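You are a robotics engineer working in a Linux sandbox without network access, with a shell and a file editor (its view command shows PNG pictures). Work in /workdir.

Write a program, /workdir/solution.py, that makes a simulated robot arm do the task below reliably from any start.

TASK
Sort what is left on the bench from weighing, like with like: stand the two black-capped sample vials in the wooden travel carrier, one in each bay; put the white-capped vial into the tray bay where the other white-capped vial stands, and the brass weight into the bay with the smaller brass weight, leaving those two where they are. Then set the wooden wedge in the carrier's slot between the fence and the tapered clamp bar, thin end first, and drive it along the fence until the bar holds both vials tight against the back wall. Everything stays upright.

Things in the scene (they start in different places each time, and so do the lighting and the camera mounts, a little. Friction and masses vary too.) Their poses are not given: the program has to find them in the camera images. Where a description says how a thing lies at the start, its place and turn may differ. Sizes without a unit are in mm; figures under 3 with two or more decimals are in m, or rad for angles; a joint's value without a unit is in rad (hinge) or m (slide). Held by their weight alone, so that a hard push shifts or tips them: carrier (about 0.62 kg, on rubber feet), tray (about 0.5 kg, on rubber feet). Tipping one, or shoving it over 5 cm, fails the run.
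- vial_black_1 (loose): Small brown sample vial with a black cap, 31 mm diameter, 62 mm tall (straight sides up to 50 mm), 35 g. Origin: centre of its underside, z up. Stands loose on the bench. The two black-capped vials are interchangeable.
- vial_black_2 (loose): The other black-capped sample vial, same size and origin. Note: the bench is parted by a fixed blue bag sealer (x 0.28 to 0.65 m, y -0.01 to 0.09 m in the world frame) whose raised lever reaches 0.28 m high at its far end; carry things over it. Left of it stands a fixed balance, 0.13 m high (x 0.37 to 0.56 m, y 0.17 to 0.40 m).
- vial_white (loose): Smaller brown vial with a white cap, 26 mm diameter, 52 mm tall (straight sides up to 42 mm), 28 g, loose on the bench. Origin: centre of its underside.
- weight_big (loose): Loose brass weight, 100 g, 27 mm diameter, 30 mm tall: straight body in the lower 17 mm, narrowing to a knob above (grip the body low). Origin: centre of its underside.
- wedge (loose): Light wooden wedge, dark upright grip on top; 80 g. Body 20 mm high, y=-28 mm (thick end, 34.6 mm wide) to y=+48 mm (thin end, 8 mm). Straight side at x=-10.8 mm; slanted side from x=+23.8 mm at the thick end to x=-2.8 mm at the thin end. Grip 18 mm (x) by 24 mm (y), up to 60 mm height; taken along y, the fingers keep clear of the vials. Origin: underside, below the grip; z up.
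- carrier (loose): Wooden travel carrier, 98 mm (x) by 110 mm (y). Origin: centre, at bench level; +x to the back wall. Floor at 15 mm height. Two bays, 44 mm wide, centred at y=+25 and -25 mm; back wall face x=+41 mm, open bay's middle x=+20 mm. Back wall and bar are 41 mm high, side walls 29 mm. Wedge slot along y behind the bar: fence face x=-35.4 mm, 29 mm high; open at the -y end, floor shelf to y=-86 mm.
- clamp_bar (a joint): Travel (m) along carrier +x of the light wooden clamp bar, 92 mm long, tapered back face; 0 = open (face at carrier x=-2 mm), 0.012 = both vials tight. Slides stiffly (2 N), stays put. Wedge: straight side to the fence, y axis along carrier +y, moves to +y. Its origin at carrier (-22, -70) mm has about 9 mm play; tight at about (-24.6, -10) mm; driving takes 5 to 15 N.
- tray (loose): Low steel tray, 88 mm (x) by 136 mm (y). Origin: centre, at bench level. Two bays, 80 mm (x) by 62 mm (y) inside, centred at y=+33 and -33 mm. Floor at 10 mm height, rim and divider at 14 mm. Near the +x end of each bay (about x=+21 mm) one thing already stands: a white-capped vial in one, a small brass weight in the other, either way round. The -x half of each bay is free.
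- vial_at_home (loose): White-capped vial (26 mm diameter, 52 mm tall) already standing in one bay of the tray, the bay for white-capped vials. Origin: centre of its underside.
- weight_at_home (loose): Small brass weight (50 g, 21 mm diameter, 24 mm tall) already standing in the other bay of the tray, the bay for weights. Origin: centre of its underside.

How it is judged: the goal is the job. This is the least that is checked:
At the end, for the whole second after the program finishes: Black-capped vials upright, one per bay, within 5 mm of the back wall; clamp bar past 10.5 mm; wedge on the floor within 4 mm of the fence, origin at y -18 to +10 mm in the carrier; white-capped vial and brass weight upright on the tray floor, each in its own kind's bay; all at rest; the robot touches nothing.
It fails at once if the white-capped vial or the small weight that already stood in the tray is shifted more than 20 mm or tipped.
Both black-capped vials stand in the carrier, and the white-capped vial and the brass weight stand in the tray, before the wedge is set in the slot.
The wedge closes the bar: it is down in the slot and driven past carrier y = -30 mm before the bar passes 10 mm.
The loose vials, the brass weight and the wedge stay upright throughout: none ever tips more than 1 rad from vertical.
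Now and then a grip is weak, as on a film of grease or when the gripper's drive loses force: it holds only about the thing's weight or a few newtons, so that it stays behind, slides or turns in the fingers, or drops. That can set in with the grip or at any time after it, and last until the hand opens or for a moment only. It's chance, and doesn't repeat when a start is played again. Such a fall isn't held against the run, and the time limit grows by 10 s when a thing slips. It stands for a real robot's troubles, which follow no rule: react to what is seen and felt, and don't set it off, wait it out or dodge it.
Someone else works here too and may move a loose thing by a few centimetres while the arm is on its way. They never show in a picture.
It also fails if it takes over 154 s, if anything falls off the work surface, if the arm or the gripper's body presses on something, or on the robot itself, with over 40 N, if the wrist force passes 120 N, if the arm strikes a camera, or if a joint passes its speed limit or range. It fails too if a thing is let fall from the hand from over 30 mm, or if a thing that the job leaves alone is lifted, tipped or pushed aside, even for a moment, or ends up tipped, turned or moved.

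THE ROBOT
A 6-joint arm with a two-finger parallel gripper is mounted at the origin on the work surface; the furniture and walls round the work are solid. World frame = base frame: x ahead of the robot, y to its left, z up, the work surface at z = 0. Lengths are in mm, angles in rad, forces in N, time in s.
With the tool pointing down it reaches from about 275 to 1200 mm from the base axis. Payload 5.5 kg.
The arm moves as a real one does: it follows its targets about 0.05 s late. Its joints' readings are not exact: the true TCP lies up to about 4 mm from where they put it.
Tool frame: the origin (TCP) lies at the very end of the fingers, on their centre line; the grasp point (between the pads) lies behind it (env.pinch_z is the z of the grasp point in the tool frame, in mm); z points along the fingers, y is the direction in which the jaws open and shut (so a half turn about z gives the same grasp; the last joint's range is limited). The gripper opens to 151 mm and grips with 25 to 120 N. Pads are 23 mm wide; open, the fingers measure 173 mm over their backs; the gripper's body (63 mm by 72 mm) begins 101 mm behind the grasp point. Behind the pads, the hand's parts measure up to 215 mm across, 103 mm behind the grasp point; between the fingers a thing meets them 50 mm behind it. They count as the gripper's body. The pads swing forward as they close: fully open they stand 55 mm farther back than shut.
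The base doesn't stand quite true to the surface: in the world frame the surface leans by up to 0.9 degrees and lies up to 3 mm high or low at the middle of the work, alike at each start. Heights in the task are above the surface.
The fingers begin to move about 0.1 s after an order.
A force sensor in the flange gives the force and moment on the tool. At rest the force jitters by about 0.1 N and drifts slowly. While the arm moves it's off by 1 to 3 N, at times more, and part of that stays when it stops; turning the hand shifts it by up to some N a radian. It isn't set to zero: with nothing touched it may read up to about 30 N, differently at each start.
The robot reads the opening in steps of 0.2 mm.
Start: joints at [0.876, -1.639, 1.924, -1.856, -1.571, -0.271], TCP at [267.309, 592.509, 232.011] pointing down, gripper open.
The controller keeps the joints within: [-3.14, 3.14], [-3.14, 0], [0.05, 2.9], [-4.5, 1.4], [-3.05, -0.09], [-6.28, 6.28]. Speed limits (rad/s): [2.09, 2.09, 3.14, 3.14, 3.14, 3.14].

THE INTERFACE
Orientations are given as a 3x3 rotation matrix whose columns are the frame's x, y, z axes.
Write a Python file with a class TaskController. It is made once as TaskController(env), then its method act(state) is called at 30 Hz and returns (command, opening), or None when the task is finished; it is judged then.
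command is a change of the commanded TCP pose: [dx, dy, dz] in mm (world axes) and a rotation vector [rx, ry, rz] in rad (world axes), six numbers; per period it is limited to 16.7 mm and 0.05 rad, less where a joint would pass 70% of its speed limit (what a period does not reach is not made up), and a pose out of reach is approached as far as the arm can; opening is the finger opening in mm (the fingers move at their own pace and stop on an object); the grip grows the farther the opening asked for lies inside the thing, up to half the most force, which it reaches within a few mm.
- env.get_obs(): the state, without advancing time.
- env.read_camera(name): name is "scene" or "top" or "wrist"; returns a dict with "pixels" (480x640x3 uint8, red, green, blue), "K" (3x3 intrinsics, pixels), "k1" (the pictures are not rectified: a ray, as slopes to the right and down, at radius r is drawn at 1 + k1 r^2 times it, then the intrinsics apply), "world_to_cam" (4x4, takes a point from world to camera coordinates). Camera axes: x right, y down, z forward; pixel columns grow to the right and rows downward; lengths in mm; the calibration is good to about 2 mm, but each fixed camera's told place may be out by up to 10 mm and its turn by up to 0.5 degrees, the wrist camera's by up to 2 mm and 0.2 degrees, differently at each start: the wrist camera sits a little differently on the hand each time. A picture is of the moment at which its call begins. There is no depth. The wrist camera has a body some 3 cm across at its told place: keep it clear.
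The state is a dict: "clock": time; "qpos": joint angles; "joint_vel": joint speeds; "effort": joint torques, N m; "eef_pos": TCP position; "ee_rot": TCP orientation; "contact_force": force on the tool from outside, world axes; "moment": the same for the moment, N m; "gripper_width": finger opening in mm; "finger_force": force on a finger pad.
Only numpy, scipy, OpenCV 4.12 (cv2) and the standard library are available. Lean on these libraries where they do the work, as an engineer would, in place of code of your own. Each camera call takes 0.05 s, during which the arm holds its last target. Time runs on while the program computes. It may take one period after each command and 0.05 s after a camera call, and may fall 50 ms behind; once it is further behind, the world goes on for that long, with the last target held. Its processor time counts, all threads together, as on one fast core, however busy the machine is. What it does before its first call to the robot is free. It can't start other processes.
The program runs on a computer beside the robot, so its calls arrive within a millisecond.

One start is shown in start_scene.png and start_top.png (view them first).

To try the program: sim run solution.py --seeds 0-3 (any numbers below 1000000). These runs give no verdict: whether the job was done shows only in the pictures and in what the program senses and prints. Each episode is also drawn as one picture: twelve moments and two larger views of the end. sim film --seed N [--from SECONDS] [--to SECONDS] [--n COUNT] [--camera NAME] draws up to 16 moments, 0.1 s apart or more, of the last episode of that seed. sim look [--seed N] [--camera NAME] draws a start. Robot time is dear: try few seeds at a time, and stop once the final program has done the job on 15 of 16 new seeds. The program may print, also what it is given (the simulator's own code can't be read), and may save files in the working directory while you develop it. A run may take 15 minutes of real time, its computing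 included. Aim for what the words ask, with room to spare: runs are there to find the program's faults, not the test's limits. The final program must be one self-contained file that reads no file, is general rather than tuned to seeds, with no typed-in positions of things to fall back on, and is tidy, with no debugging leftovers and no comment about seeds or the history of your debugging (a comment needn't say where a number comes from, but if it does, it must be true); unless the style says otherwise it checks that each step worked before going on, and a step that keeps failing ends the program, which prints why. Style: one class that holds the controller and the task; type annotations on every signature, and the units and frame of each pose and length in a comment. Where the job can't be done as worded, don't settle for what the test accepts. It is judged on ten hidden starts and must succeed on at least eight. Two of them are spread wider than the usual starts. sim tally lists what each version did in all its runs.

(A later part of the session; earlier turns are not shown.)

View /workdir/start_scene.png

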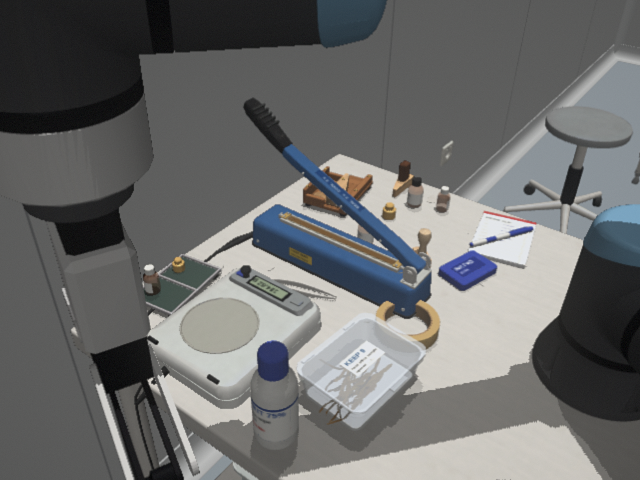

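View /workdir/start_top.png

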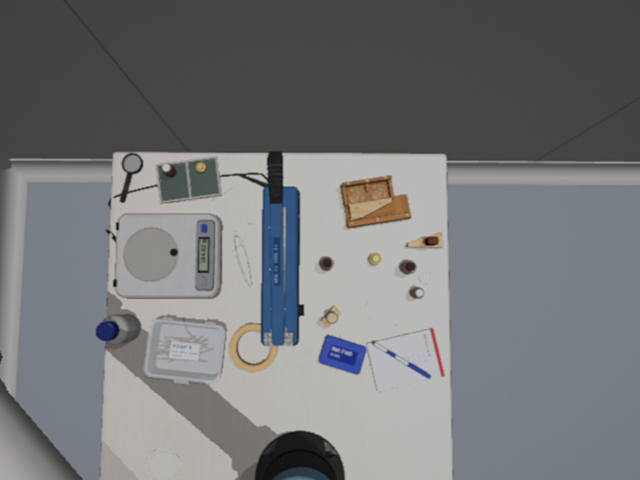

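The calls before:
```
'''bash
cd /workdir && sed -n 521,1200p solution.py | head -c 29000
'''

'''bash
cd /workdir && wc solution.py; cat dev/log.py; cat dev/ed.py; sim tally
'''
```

```text
        if not self._stands(pose):
            point = self._apply(pose, (0, 0, GRASPS[self.kinds[name]][2]))
        container = self._container_under(point)
        if name in self.fallen:
            if np.any(np.linalg.norm(self.first_clutter - point[:2], axis=1) < 12):
                return False
            if container and np.linalg.norm(self.fallen[name] - self.poses[container][:2, 3]) > 130:
                return False
        if name not in self.handled and container != ("tray" if name.startswith("home") else None):
            return False
        return all(np.linalg.norm((known[:3, 3] - point)[:2]) > 17 for other, known in self.poses.items()
                   if other not in (name, self.held) and other not in FLOORS)

    def _purity(self, name: str, pose: Array, view: View) -> float:
        """The share of a black cap's or brass knob's image that plainly has that colour; else 0."""
        material, corners = self.shapes[self.kinds[name]][-1]
        mask = np.zeros_like(view["free"])
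        cv2.fillConvexPoly(mask, cv2.convexHull(self._project(view, self._apply(pose, corners)).astype(np.int32)), 1)
        inside = mask > 0
        if material not in ("black", "brass") or not inside.any():
            return 0.0
        best = np.max([plane[inside] for plane in view["density"].values()], axis=0)
        return float(np.mean(view["density"][material][inside] > best - 0.5))

    def _detect(self, name: str, views: Sequence[View]) -> Optional[Array]:
        """Search whole pictures, oldest first, for a thing. The newest clear sight of it decides."""
        found = []
        for index, view in enumerate(views):
            for guess in self._candidates(name, view):
                if self._may_be(name, guess) and self._in_clear_sight(name, guess, view, 0.5):
                    pose, match = self._fit(name, guess, view, rough=True)
                    if self._may_be(name, pose):
                        found.append((self._score(name, pose, match, view), index, pose))
        best, best_score = None, 0.0
        for _, index, pose in sorted(found, key=lambda entry: -entry[0])[:8 if name in self.fallen else 4]:
            clear = [view for view in views[index:] if self._in_clear_sight(name, pose, view, 0.97)]
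            view = clear[-1] if clear else views[index]
            pose, match = self._fit(name, pose, view)
            score = self._score(name, pose, match, view)
            whole = name not in FLOORS or self._visible(name, pose, view) > 0.8
            if match > GOOD_MATCH + 0.1 * (name in self.fallen) and whole and score > best_score and self._may_be(name, pose):
                best, best_score = pose, score
        return best

    def _score(self, name: str, pose: Array, match: float, view: View) -> float:
        """How one sighting of a thing ranks against others."""
        return match * min(1.0, self._visible(name, pose, view) / 0.9) + 0.2 * self._purity(name, pose, view)

    def _in_clear_sight(self, name: str, pose: Array, view: View, share: float) -> bool:
        """Whether a share of a thing shows in a picture that looks at it steeply and not past the sealer."""
        eye = np.linalg.inv(view["camera"])[:3, 3]
        middle = (SEALER[2] + SEALER[3]) / 2
        return bool((eye[1] - middle) * (pose[1, 3] - middle) > 0
                    and np.linalg.norm(eye[:2] - pose[:2, 3]) < 0.7 * eye[2]
                    and self._visible(name, pose, view) >= share)

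    def _visible(self, name: str, pose: Array, view: View) -> float:
        """The share of a thing's corners that lie in the picture, clear of the hand."""
        corners = np.vstack([points for _, points in self.shapes[self.kinds[name]]])
        pixels = self._project(view, self._apply(pose, corners)).astype(np.float32)
        return float(cv2.remap(view["free"], pixels[None], None, cv2.INTER_NEAREST).mean())

    def _track(self, name: str, view: View) -> bool:
        """Bring a thing's pose up to date from a picture; False if it isn't seen there."""
        old = self._at_rest(name, self.poses[name])
        pose, match = self._fit(name, old, view)
        if match < SURE_MATCH or name in self.fallen or not self._may_be(name, pose):
            other = self._detect(name, [view])
            if other is not None and (name in self.fallen or np.linalg.norm(other[:3, 3] - old[:3, 3]) < 80):
                other, other_match = self._fit(name, other, view)
                if other_match > match or not self._may_be(name, pose):
                    pose, match = other, other_match
        if match < GOOD_MATCH or not self._may_be(name, pose):
            return False
        if name == "tray" and pose[:2, 0] @ old[:2, 0] < 0:
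            pose = pose @ self._pose((0, 0, 0), np.pi)
        if name in FLOORS:  # what stands in it has moved with it
            for other in self.poses:
                if other not in (name, self.held) and self._container_under(self.poses[other][:3, 3]) == name:
                    self.poses[other] = pose @ np.linalg.inv(old) @ self.poses[other]
        self.poses[name] = pose
        return True

    def _map_clutter(self, view: View) -> None:
        """Note where, in the part of the bench in view, coloured things stand that are no part of the job."""
        eye = np.linalg.inv(view["camera"])[:2, 3]
        clear = view["free"] > cv2.dilate(self._covered(view, list(self.poses)), np.ones((5, 5)))
        coloured = np.linalg.norm(view["colour"][..., :2], axis=2) > 0.18
        rows, columns = np.nonzero(cv2.erode((coloured & clear).astype(np.uint8), np.ones((3, 3)))[::3, ::3])
        if len(self.clutter):
            pixels = self._project(view, np.c_[self.clutter, np.full(len(self.clutter), 20.0)]).astype(np.float32)
            in_view = cv2.remap(view["free"], pixels[None], None, cv2.INTER_NEAREST)[0] > 0
            self.clutter = self.clutter[~in_view | (np.linalg.norm(self.clutter - eye, axis=1) > 220)]
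        if len(rows):
            seen = self._unproject(view, 3 * np.c_[columns, rows], 20.0)[:, :2]
            beside_sealer = (seen[:, 1] < SEALER[2] - 25) | (seen[:, 1] > SEALER[3] + 25)
            seen = seen[beside_sealer & (np.linalg.norm(seen - eye, axis=1) < 220)]
            self.clutter = np.vstack([self.clutter, np.unique(np.round(seen / 5), axis=0) * 5])

    # ---------------------------------------------------------------- keeping clear

    def _obstacles(self, skip: Sequence[Optional[str]] = ()) -> Array:
        """Everything in the way as upright columns: world x, y and top (mm)."""
        columns = [np.c_[self.clutter, np.full(len(self.clutter), CLUTTER_HEIGHT)]]
        for x0, x1, y0, y1, near, far in (SEALER, LEVER, BALANCE):
            x, y = np.meshgrid(np.linspace(x0, x1, (x1 - x0) // 12), np.linspace(y0, y1, (y1 - y0) // 12))
            columns.append(np.c_[x.ravel(), y.ravel(), np.interp(x.ravel(), (x0, x1), (near, far))])
        for name, pose in self.poses.items():
            if name not in skip and name != self.held:
                for _, corners in self.shapes[self.kinds[name]]:
                    corners = self._apply(pose, corners)
                    outline = cv2.convexHull(corners[:, :2].astype(np.float32))[:, 0]
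                    points = np.vstack([np.linspace(a, b, 2 + int(np.linalg.norm(b - a) / 8))[1:]
                                        for a, b in zip(outline, np.roll(outline, 1, axis=0))])
                    columns.append(np.c_[points, np.full(len(points), corners[:, 2].max())])
        return np.vstack(columns)

    def _gaps(self, obstacles: Array, place: Array, yaw: float, opening: float) -> tuple[Array, Array]:
        """Per box of the hand and per obstacle: their level distance (mm), and the world z (mm) of
        the TCP at which the box's underside is level with the obstacle's top. `place` is world x, y."""
        boxes = [(x0, x1, opening / 2 + reach, low) for x0, x1, reach, low in HAND]
        if self.held:
            corners = self._apply(self.in_hand, np.vstack([part for _, part in self.shapes[self.kinds[self.held]]]))
            boxes.append((corners[:, 0].min(), corners[:, 0].max(), np.abs(corners[:, 1]).max(), -corners[:, 2].max()))
        x0, x1, half, low = np.array(boxes).T[..., None]
        x, y = ((obstacles[:, :2] - place[:2]) @ self._pose((0, 0, 0), yaw)[:2, :2]).T
        distance = np.hypot(np.maximum(np.maximum(x0 - x, x - x1), 0), np.maximum(np.abs(y) - half, 0))
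        return distance, obstacles[:, 2] - low

    def _safe_height(self, obstacles: Array, place: Array, yaw: float, opening: float) -> float:
        """Least world z (mm) of the TCP at which the hand may travel over a place (mm, world)."""
        distance, level = self._gaps(obstacles, place, yaw, opening)
        return float(np.max(level[distance < TRAVEL_MARGIN], initial=0.0) + TRAVEL_MARGIN)

    def _choose_yaw(self, tcp: Array, opening: float, skip: Sequence[Optional[str]],
                    yaws: Optional[Sequence[float]] = None) -> tuple[float, float]:
        """The tool yaw with the most room, for the least turning, at a TCP position (mm, world); and
        that room (mm)."""
        everything, obstacles, options = self._obstacles(), self._obstacles(skip), []
        obstacles = obstacles[np.linalg.norm(obstacles[:, :2] - tcp[:2], axis=1) < 160]
        for heading in np.radians(np.arange(-180, 180, 10)) if yaws is None else yaws:
            turns = [yaw for yaw in heading + 2 * np.pi * np.arange(-1, 2) if abs(yaw) < 3.7]
            yaw = min(turns, key=lambda turn: abs(turn - self.yaw))
            distance, level = self._gaps(obstacles, tcp, yaw, opening)
            room = np.min(np.maximum(distance, tcp[2] - level), axis=1, initial=50.0)[:len(HAND)]
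            wanted = np.array([14, 14, 14, 25, 30, 30])  # mm, per box of the hand
            look = self._look_point(everything, tcp, yaw, opening)
            cost = np.sum(np.maximum(wanted - room, 0) ** 2) + 12 * abs(yaw - self.yaw) + 8 * abs(yaw) + 0.15 * look[2]
            if self.held:  # carry it over the middle of the bench rather than over an edge
                cost += 0.6 * np.linalg.norm(look[:2] - (np.mean(SEALER[:2]), np.mean(SEALER[2:4])))
            options.append((cost, yaw, room.min()))
        return min(options)[1:]

    def _look_point(self, obstacles: Array, point: Array, yaw: float, opening: float) -> Array:
        """TCP position (mm, world) that puts the camera nearly above a point (mm, world)."""
        place = point[:2] - LOOK_BACK * np.array([np.cos(yaw), np.sin(yaw)])
        return np.r_[place, max(LOOK_HEIGHT, self._safe_height(obstacles, place, yaw, opening))]

    # ---------------------------------------------------------------- motion

    def _command(self, pose: Array) -> Command:
        """The command that takes the commanded TCP pose to a new one."""
        turn = Rotation.from_matrix(pose[:3, :3] @ self.target[:3, :3].T).as_rotvec()
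        step, self.target = np.r_[pose[:3, 3] - self.target[:3, 3], turn], pose
        return step, self.opening

    def _nudge(self, shift: Any) -> Command:
        """The command that moves the commanded TCP by a shift (mm, world)."""
        return self._command(self._pose(shift) @ self.target)

    def _wait(self, seconds: float) -> Steps:
        for _ in range(round(seconds / PERIOD)):
            yield self._nudge((0, 0, 0))

    def _settle(self) -> Steps:
        """Wait in free space for the arm to stop, and take the force there as zero."""
        yield from self._wait(0.1)
        readings = []
        for _ in range(3):
            yield self._nudge((0, 0, 0))
            readings.append(self.state["contact_force"])
        self.force_zero = np.mean(readings, axis=0)

    def _force(self) -> Array:
        """Force (N, world) on the tool from what it touches."""
        return self.state["contact_force"] - self.force_zero

    def _follow(self, waypoints: Sequence[Array], speed: float, rounding: float) -> Steps:
        """Run through waypoints (world x, y, z of the TCP in mm, yaw, lean) at a speed (mm/s),
        rounding the corners over a time (s)."""
        points = np.vstack([np.r_[self.target[:3, 3], self.yaw, self.lean], *waypoints])
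        legs = np.abs(np.diff(points, axis=0))
        times = np.max([np.linalg.norm(legs[:, :3], axis=1) / speed, legs[:, 3] / TURN_SPEED, legs[:, 4] / LEAN_SPEED],
                       axis=0)
        times = np.r_[0, np.cumsum(times + 1e-6)]
        span = 2 * round(rounding / PERIOD / 2) + 1
        clock = np.arange(2 - span, times[-1] / PERIOD + span) * PERIOD
        path = np.column_stack([np.interp(clock, times, column) for column in points.T])
        for _ in range(2):
            path = uniform_filter1d(path, span, axis=0, mode="nearest")
        for *position, self.yaw, self.lean in [*path, points[-1]]:
            yield self._command(self._down(position, self.yaw, self.lean))

    def _line(self, goal: Array, speed: float = 150.0, yaw: Optional[float] = None) -> Steps:
        """A short straight move of the TCP to a goal (mm, world)."""
        yield from self._follow([np.r_[goal, self.yaw if yaw is None else yaw, self.lean]], speed, 0.13)

    def _rise(self, height: float, speed: float = 150.0) -> Steps:
        """Straight up until the TCP is at a world height (mm)."""
        if height > self.target[2, 3]:
            yield from self._line(np.r_[self.target[:2, 3], height], speed)

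    def _travel(self, goal: Array, yaw: float) -> Steps:
        """Up, across above all obstacles and down to a TCP position (mm, world) and yaw."""
        start, end = np.r_[self.target[:3, 3], self.yaw, 0.0], np.r_[goal, yaw, 0.0]
        obstacles, opening = self._obstacles(), max(self.opening, self.state["gripper_width"])
        count = 2 + int(max(np.linalg.norm((end - start)[:2]) / 25, abs(yaw - self.yaw) / 0.3))
        cruise = max(self._safe_height(obstacles, point, point[3], opening) for point in np.linspace(start, end, count))
        over = [np.r_[point[:2], max(point[2], cruise), point[3:]] for point in (start, end)]
        yield from self._follow(over + [end], TRAVEL_SPEED, 0.25)
        yield from self._settle()
        if np.linalg.norm(self.state["eef_pos"] - goal) > 1.5:  # a joint's speed limit cut some steps short
            yield from self._wait(0.2)
            self.target = self._tool()
            self.yaw += (self._heading(self.target) - self.yaw + np.pi) % (2 * np.pi) - np.pi
            yield from self._line(goal, yaw=yaw)
            yield from self._settle()
            if np.linalg.norm(self.state["eef_pos"] - goal) > 3:
                raise RuntimeError(f"the arm does not reach {np.round(goal)}")

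    def _lower(self, height: float, speed: float, force: float) -> Steps:
        """Straight down to a world height (mm) at a speed (mm/s). True if a force (N) stopped it first;
        the hand then rests where it met it."""
        pace = 0.0
        while self.target[2, 3] > height + 1e-6:
            left = self.target[2, 3] - height
            pace = min(pace + 600 * PERIOD, speed, 15 + 8 * left)
            yield self._nudge((0, 0, -min(pace * PERIOD, left)))
            if self._force()[2] > force:
                yield self._nudge((0, 0, self.state["eef_pos"][2] - self.target[2, 3]))
                return True
        return False

    def _ease(self, force: float) -> Steps:
        """Back off upward until the hand presses down with less than a force (N)."""
        yield from self._wait(0.1)
        for _ in range(30):
            if self._force()[2] < force:
                return
            yield self._nudge((0, 0, min(0.02 * self._force()[2], 0.4)))

    def _fingers(self, opening: float) -> Steps:
        """Ask for an opening (mm) and wait until the fingers stand still."""
        self.opening = opening
        yield from self._wait(0.17)
        widths = []
        while len(widths) < 3 or (abs(widths[-1] - widths[-3]) > 0.3 and len(widths) < 45):
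            yield self._nudge((0, 0, 0))
            widths.append(self.state["gripper_width"])

    # ---------------------------------------------------------------- the job

    def _job(self) -> Steps:
        yield from self._survey()
        yield from self._probe_bench()
        tries = dict.fromkeys(LOOSE, 0)
        while waiting := [name for name in LOOSE if not self._is_put_away(name)]:
            name = waiting[np.argmax([min(self._grasp(thing)[2], 6.0) for thing in waiting])]  # hemmed-in things wait
            tries[name] += 1
            if tries[name] > ATTEMPTS:
                raise RuntimeError(f"the {name} could not be put away in {ATTEMPTS} tries")
            yield from self._put_away(name)
        yield from self._clamp()
        self._say("everything is put away and the vials are clamped")

    def _survey(self) -> Steps:
        """Photograph the bench, calibrate the camera on the fingertips and find everything."""
        shots, tools = [], []
        yield from self._rise(300.0, TRAVEL_SPEED)
        for stop in SURVEY_STOPS:
            yield from self._travel(np.array(stop, float), 0.0)
            self.state = self.env.get_obs()
            tools.append(self._tool())
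            shots.append(self.env.read_camera("wrist"))
        self._calibrate(shots)
        views = [self._make_view(shot, tool, self.state["gripper_width"]) for shot, tool in zip(shots, tools)]
        for name in self.kinds:
            pose = self._detect(name, views)
            if pose is None:
                yield from self._search(name)
            else:
                self.poses[name] = pose
        if self._local("tray", self.poses["home vial"][:3, 3])[0] < 0:
            self.poses["tray"] = self.poses["tray"] @ self._pose((0, 0, 0), np.pi)
        for view in views:
            self._map_clutter(view)
        self.first_clutter = self.clutter
        loose = np.array([self.poses[name][:2, 3] for name in (*LOOSE, "wedge")])
        self.spots = np.mgrid[0:1:11j, 0:1:11j].reshape(2, -1).T * np.ptp(loose, axis=0) + loose.min(axis=0)

    def _note_touch(self, weights: Sequence[float], height: float) -> None:
        """Refit the bench plane, keeping its lean small, knowing that weights . plane = height (mm)."""
        self.touches.append(np.r_[weights, height])
        rows = np.vstack(self.touches + [60.0 * np.eye(2, 4)])  # a lean of 1/60 weighs as much as a miss of 1 mm
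        self.bench = np.linalg.lstsq(rows[:, :3], rows[:, 3], rcond=None)[0]
        for name in self.poses:
            if name != self.held:
                self.poses[name] = self._at_rest(name, self.poses[name])

    def _free_spot(self, enough: float, sweep: float = 0.0) -> Array:
        """A central place on the bench (mm, world x and y) with enough room (mm) round it, or else the
        most. `sweep` (mm) extends the place to the robot's right."""
        obstacles = self._obstacles()

        def merit(spot: Array) -> float:
            x, y = (obstacles[:, :2] - spot).T
            room = np.min(np.hypot(x, y - np.clip(y, -sweep, 0)))
            return min(room, enough) - 0.05 * np.linalg.norm(spot - self.spots.mean(axis=0))

        return max((spot for spot in self.spots if not self._container_under(np.r_[spot, 0])), key=merit)

    def _probe_bench(self) -> Steps:
        """Touch the bench with the shut fingers at a free spot among the loose things."""
        yield from self._inspect(self._free_spot(70.0), self.yaw)
        spot = self._free_spot(70.0)
        yaw, _ = self._choose_yaw(np.r_[spot, 0.0], 0.0, [])
        self.opening = 0.0
        yield from self._travel(np.r_[spot, 80.0], yaw)
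        if (yield from self._lower(14.0, 90.0, 8.0)) or not (yield from self._lower(-14.0, 12.0, 4.0)):
            raise RuntimeError("the bench is not where it should be")
        yield from self._ease(3.0)
        self._note_touch(np.r_[spot, 1.0], self.state["eef_pos"][2])
        yield from self._rise(80.0, 250.0)

    def _grasp(self, name: str) -> tuple[Array, float, float]:
        """Where to take a thing: TCP position (mm, world), yaw, and the room (mm) the open hand has there."""
        size, standing, lying = GRASPS[self.kinds[name]]
        pose = self.poses[name]
        if self._stands(pose):
            tcp = pose[:3, 3] + (0, 0, standing - self._pad_setback(size))
        else:
            tcp = self._apply(pose, (0, 0, lying)) - (0, 0, size / 2 - 3)
        yaws = self._heading(pose) + np.array([0, np.pi]) if name == "wedge" or not self._stands(pose) else None
        return tcp, *self._choose_yaw(tcp, size + GRASP_PLAY, [name], yaws)

    def _inspect(self, point: Array, yaw: float) -> Steps:
        """Look down on a point (mm, world) and update all that shows; gives the names of those seen."""
        opening = max(self.opening, self.state["gripper_width"])
        yield from self._travel(self._look_point(self._obstacles(), point, yaw, opening), yaw)
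        view = self._look()
        seen = {name for name in self.poses if name != self.held
                and np.linalg.norm(self.poses[name][:2, 3] - point[:2]) < 150
                and self._in_clear_sight(name, self.poses[name], view, 0.7) and self._track(name, view)}
        self._map_clutter(view)
        return seen

    def _search(self, name: str) -> Steps:
        """Look over the bench, nearest part first, for a thing that is not where it was."""
        self._say(f"looking for the {name}")
        last = self.poses.get(name, self.target)[:2, 3]
        if self.handled and name in (*LOOSE, "wedge"):
            self.fallen.setdefault(name, last)
        stops = np.array(SURVEY_STOPS + SEARCH_STOPS, float)
        for stop in stops[np.argsort(np.linalg.norm(stops[:, :2] + (LOOK_BACK, 0) - last, axis=1))]:
            yield from self._travel(stop, 0.0)
            pose = self._detect(name, [self._look()])
            if pose is not None:
                self.poses[name] = pose
                return
        raise RuntimeError(f"the {name} is nowhere to be seen")

    def _reach(self, name: str) -> Steps:
        """Bring the open fingers down round a thing, watching that it stays put. True if they are there."""
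        self.opening = GRASPS[self.kinds[name]][0] + GRASP_PLAY
        tcp, yaw, _ = self._grasp(name)
        if name not in (yield from self._inspect(tcp, yaw)):
            yield from self._search(name)
            return False
        tcp, yaw, room = self._grasp(name)
        if room < -6:  # mm; the boxes round the hand and the obstacles are a little too large
            if name in LOOSE and any(not self._is_put_away(other) for other in LOOSE if other != name):
                return False
            raise RuntimeError(f"there is no room for the hand round the {name}")
        above, planned = self._floor_height(tcp) + HOVER_HEIGHT, self.poses[name]
        yield from self._travel(np.r_[tcp[:2], above], yaw)
        pose, match = self._fit(name, planned, self._look())
        if match < GOOD_MATCH or np.linalg.norm(pose[:3, 3] - planned[:3, 3]) > 5:
            self._say(f"the {name} has been moved")
            return False
        self.poses[name] = pose
        tcp = self._apply(pose @ np.linalg.inv(planned), tcp)
        yield from self._line(np.r_[tcp[:2], above], yaw=yaw + self._heading(pose @ np.linalg.inv(planned)))
        blocked = yield from self._lower(tcp[2], 60.0 if room > 4 and self._stands(pose) else 20.0, 7.0)
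        yield from self._wait(0.1)
        if blocked and self.target[2, 3] < tcp[2] + 4:  # the fingertips met the floor
            yield from self._rise(self.target[2, 3] + 2.5)
            return True
        seen, match = self._fit(name, pose, self._look())
        if blocked or match < GOOD_MATCH or np.linalg.norm(seen[:3, 3] - pose[:3, 3]) > 5:
            self._say(f"the fingers did not get round the {name}")
            yield from self._rise(above)
            return False
        return True

    def _close_on(self, name: str, look: bool = True) -> Steps:
        """Grip the thing between the fingers and, if asked, see how it sits. True if it is held."""
        size = GRASPS[self.kinds[name]][0]
        yield from self._fingers(size - 12)
        self.grip_width = self.state["gripper_width"]
        pose, match = self._fit(name, self.poses[name], self._look()) if look else (self.poses[name], 1.0)
        self.handled.add(name)
        if not size - 6.5 < self.grip_width < size + 1 or match < GOOD_MATCH:  # the pads give by about 4 mm
            self._say(f"no proper grip on the {name}")
            return False
        self.held, self.in_hand = name, np.linalg.inv(self._tool()) @ pose
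        self.taken_at, self.grip_held_firm = pose[:3, 3].copy(), True
        return True

    def _slip(self, view: View) -> float:
        """How far (mm) the held thing's image has moved in the hand; infinite if it is gone."""
        if not self.held:
            return np.inf
        pose, _ = self._fit(self.held, self.poses[self.held], view)
        return float(np.linalg.norm(pose[:3, 3] - self.poses[self.held][:3, 3]))

    def _let_go(self, name: str) -> Steps:
        """Open the fingers a little and draw them up clear of a thing."""
        self.held = None
        self.poses[name] = self._at_rest(name, self.poses[name])
        yield from self._fingers(GRASPS[self.kinds[name]][0] + RELEASE_PLAY)
        yield from self._rise(self._floor_height(self.target[:3, 3]) + HOVER_HEIGHT)

    def _pick(self, name: str) -> Steps:
        """Take a thing and lift it a little to try the grip. True if it is held firmly and upright."""
        if not (yield from self._reach(name)):
            return False
        if (yield from self._close_on(name)):
            low = self.target[2, 3]
            yield from self._rise(low + 12.0, 60.0)
            yield from self._settle()
            if self._slip(self._look()) > SLIP_LIMIT or not self.grip_held_firm:
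                self._say(f"the grip on the {name} is weak")
                yield from self._lower(low, 20.0, 4.0)
            elif self._stands(self.poses[name]):
                self.fallen.pop(name, None)
                return True
            else:
                yield from self._stand_up(name)
                return False
        yield from self._let_go(name)
        return False

    def _touch_down(self, height: float, doubt: float) -> Steps:
        """Lower the held thing until it bears on something, which is expected with the TCP at a world
        height (mm), or up to `doubt` (mm) higher. Gives by how much (mm) it was higher."""
        if not (yield from self._lower(height + doubt, 50.0, 6.0)):
            yield from self._lower(height - 9.0 * bool(self.held), 12.0, 4.0)
        yield from self._ease(4.0)
        return self.state["eef_pos"][2] - height

    def _park(self, spot: Array, yaw: float) -> Steps:
        """Rest the held thing on the bench at a place (mm, world x and y), with the hand at a yaw."""
        corners = np.vstack([part for _, part in self.shapes[self.kinds[self.held]]])
        height = self._bench_height(spot) + self._apply(self.in_hand, corners)[:, 2].max()
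        yield from self._travel(np.r_[spot, height + HOVER_HEIGHT], yaw)
        yield from self._touch_down(height, 9.0 if self.grip_held_firm else 22.0)

    def _stand_up(self, name: str) -> Steps:
        """Lay the held, lying thing down with its top to the robot's right, take it with the hand
        leaning that way, tip it upright by leaning the hand the other way, and stand it on the bench."""
        self._say(f"standing the {name} up")
        size, _, lying = GRASPS[self.kinds[name]]
        side = np.sign(self.in_hand[0, 2])  # 1 if its top points along tool +x
        spot = self._free_spot(85.0, sweep=110.0)
        floor = self._bench_height(spot)
        yield from self._park(spot, -side * np.pi / 2)
        if self.held:
            self.held = None
            yield from self._fingers(size + RELEASE_PLAY)
            yield from self._follow([np.r_[spot, floor + 11.5, self.yaw, side * np.pi / 4]], 100.0, 0.25)
            if (yield from self._close_on(name, look=False)):
                high = np.r_[spot, floor + LOOK_HEIGHT]
                yield from self._rise(floor + 40.0, 80.0)
                yield from self._follow([np.r_[high, self.yaw, 0.0], np.r_[high, -self.yaw, 0.0],
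                                         np.r_[spot, floor + lying + 30, -self.yaw, -self.lean]], 150.0, 0.25)
                yield from self._settle()
                yield from self._touch_down(floor + lying, 15.0)
        yield from self._let_go(name)
        yield from self._follow([np.r_[spot, floor + LOOK_HEIGHT, self.yaw, 0.0]], 150.0, 0.25)

    def _goal(self, name: str) -> tuple[str, Array]:
        """The container a thing belongs in, and its pose there."""
        if name == "wedge":
            container, place = "carrier", WEDGE_START
        elif self.kinds[name] == "black vial":
            other = next(thing
```

```text
 1155  8116 66708 solution.py


import pickle as _pk, os as _os
_Base = TaskController
class _Env:
    def __init__(s, env, log): s.env=env; s.log=log
    def get_obs(s): return s.env.get_obs()
    def read_camera(s, n):
        st=s.env.get_obs(); d=s.env.read_camera(n); s.log['shots'].append(dict(d, st=st, name=n)); return d
class TaskController(_Base):
    def __init__(s, env):
        s.log={'shots':[], 'ticks':[], 'fits':[], 'say':[]}; top=env.get_obs()['contact_force']; s.tag=int(abs(top[0])*1e4)
        super().__init__(_Env(env, s.log))
    def _say(s, t):
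        s.log['say'].append((s.state['clock'],t)); super()._say(t)
    def _make_view(s, shot, *a):
        v=super()._make_view(shot, *a); v['id']=[i for i,d in enumerate(s.log['shots']) if d['pixels'] is shot['pixels']][0]; return v
    def _fit(s, name, pose, view, rough=False, **k):
        r=super()._fit(name, pose, view, rough, **k)
        if not rough: s.log['fits'].append((view['id'], name, pose.copy(), r[0].copy(), r[1], s.held))
        return r
    def act(s, st):
        try: r=super().act(st)
        except Exception:
            import traceback; print(traceback.format_exc()); r=None
        g=s.steps; nm=[]
        while g is not None and g.gi_frame is not None: nm.append(g.gi_code.co_name); g=g.gi_yieldfrom
        s.log['ticks'].append((st['clock'], *st['eef_pos'], *s.target[:3,3], *(st['contact_force']-s.force_zero), st['gripper_width'], st['finger_force'], s.yaw, '/'.join(nm[1:]), s.held))
        if r is None or st['clock']>175:
            s.log.update(shift=s.camera_shift, touches=s.touches, poses=s.poses)
            H=[t for t in s.log['ticks'] if t[14] and t[11]<45]
            print('weak', {t[14]:(round(t[0],1),round(t[11])) for t in H[::-1]})
            if 'wedge' in s.poses: print({n:np.round(s._local('carrier' if n[0]=='b' or n=='wedge' else 'tray', s.poses[n][:3,3])[:2],1).tolist() for n in s.poses if n not in FLOORS})
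            _pk.dump(s.log, open(f'/workdir/data/r_{s.tag}.pkl','wb')); print('log', s.tag, np.round(s.touches,1).tolist(), np.round(s.bench*[1e3,1e3,1],1)); return None
        return r
def sub(f,a,b,n=1):
    p=f'/workdir/dev/{f}.py'; s=open(p).read()
    assert s.count(a)>=1,('missing',a)
    assert n==0 or s.count(a)==n,('count',s.count(a),a)
    open(p,'w').write(s.replace(a,b))
def block(f,a,b,new):
    p=f'/workdir/dev/{f}.py'; s=open(p).read(); i=s.index(a); j=s.index(b,i+1) if b else len(s)
    open(p,'w').write(s[:i]+new+s[j:])
versions 1-5: 10 runs
version 6, dev/run.py: 1 runs, on seeds 0; peak wrist force 31 N, highest fall 21 mm, largest shift of a thing to be left alone 0 mm
version 7, dev/run.py: 2 runs, on seeds 0-1; peak wrist force 31 N, highest fall 0 mm, largest shift of a thing to be left alone 0 mm
version 8, dev/run.py: 4 runs, on seeds 1-4; peak wrist force 41 N, highest fall 0 mm, largest shift of a thing to be left alone 0 mm
version 9, dev/run.py: 8 runs, on seeds 4-11; peak wrist force 33 N, highest fall 0 mm, largest shift of a thing to be left alone 0 mm
version 10, dev/rund.py: 2 runs, on seeds 0,5; peak wrist force 31 N, highest fall 66 mm, largest shift of a thing to be left alone 0 mm
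version 11, dev/rund.py: 2 runs, on seeds 0,5; peak wrist force 31 N, highest fall 181 mm, largest shift of a thing to be left alone 0 mm
version 12, dev/rund.py: 1 runs, on seeds 3; peak wrist force 30 N, highest fall 0 mm, largest shift of a thing to be left alone 0 mm
version 13, dev/rund.py: 1 runs, on seeds 11; peak wrist force 22 N, highest fall 137 mm, largest shift of a thing to be left alone 0 mm
version 14, dev/rund.py: 1 runs, on seeds 7; peak wrist force 27 N, highest fall 90 mm, largest shift of a thing to be left alone 0 mm
version 15, dev/rund.py: 1 runs, on seeds 3; peak wrist force 46 N, highest fall 95 mm, largest shift of a thing to be left alone 0 mm
version 16, dev/rund.py: 1 runs, on seeds 7; peak wrist force 27 N, highest fall 76 mm, largest shift of a thing to be left alone 0 mm
version 17, dev/run.py: 2 runs, on seeds 1,8; peak wrist force 42 N, highest fall 0 mm, largest shift of a thing to be left alone 0 mm
The program as it stands hasn't run.
```

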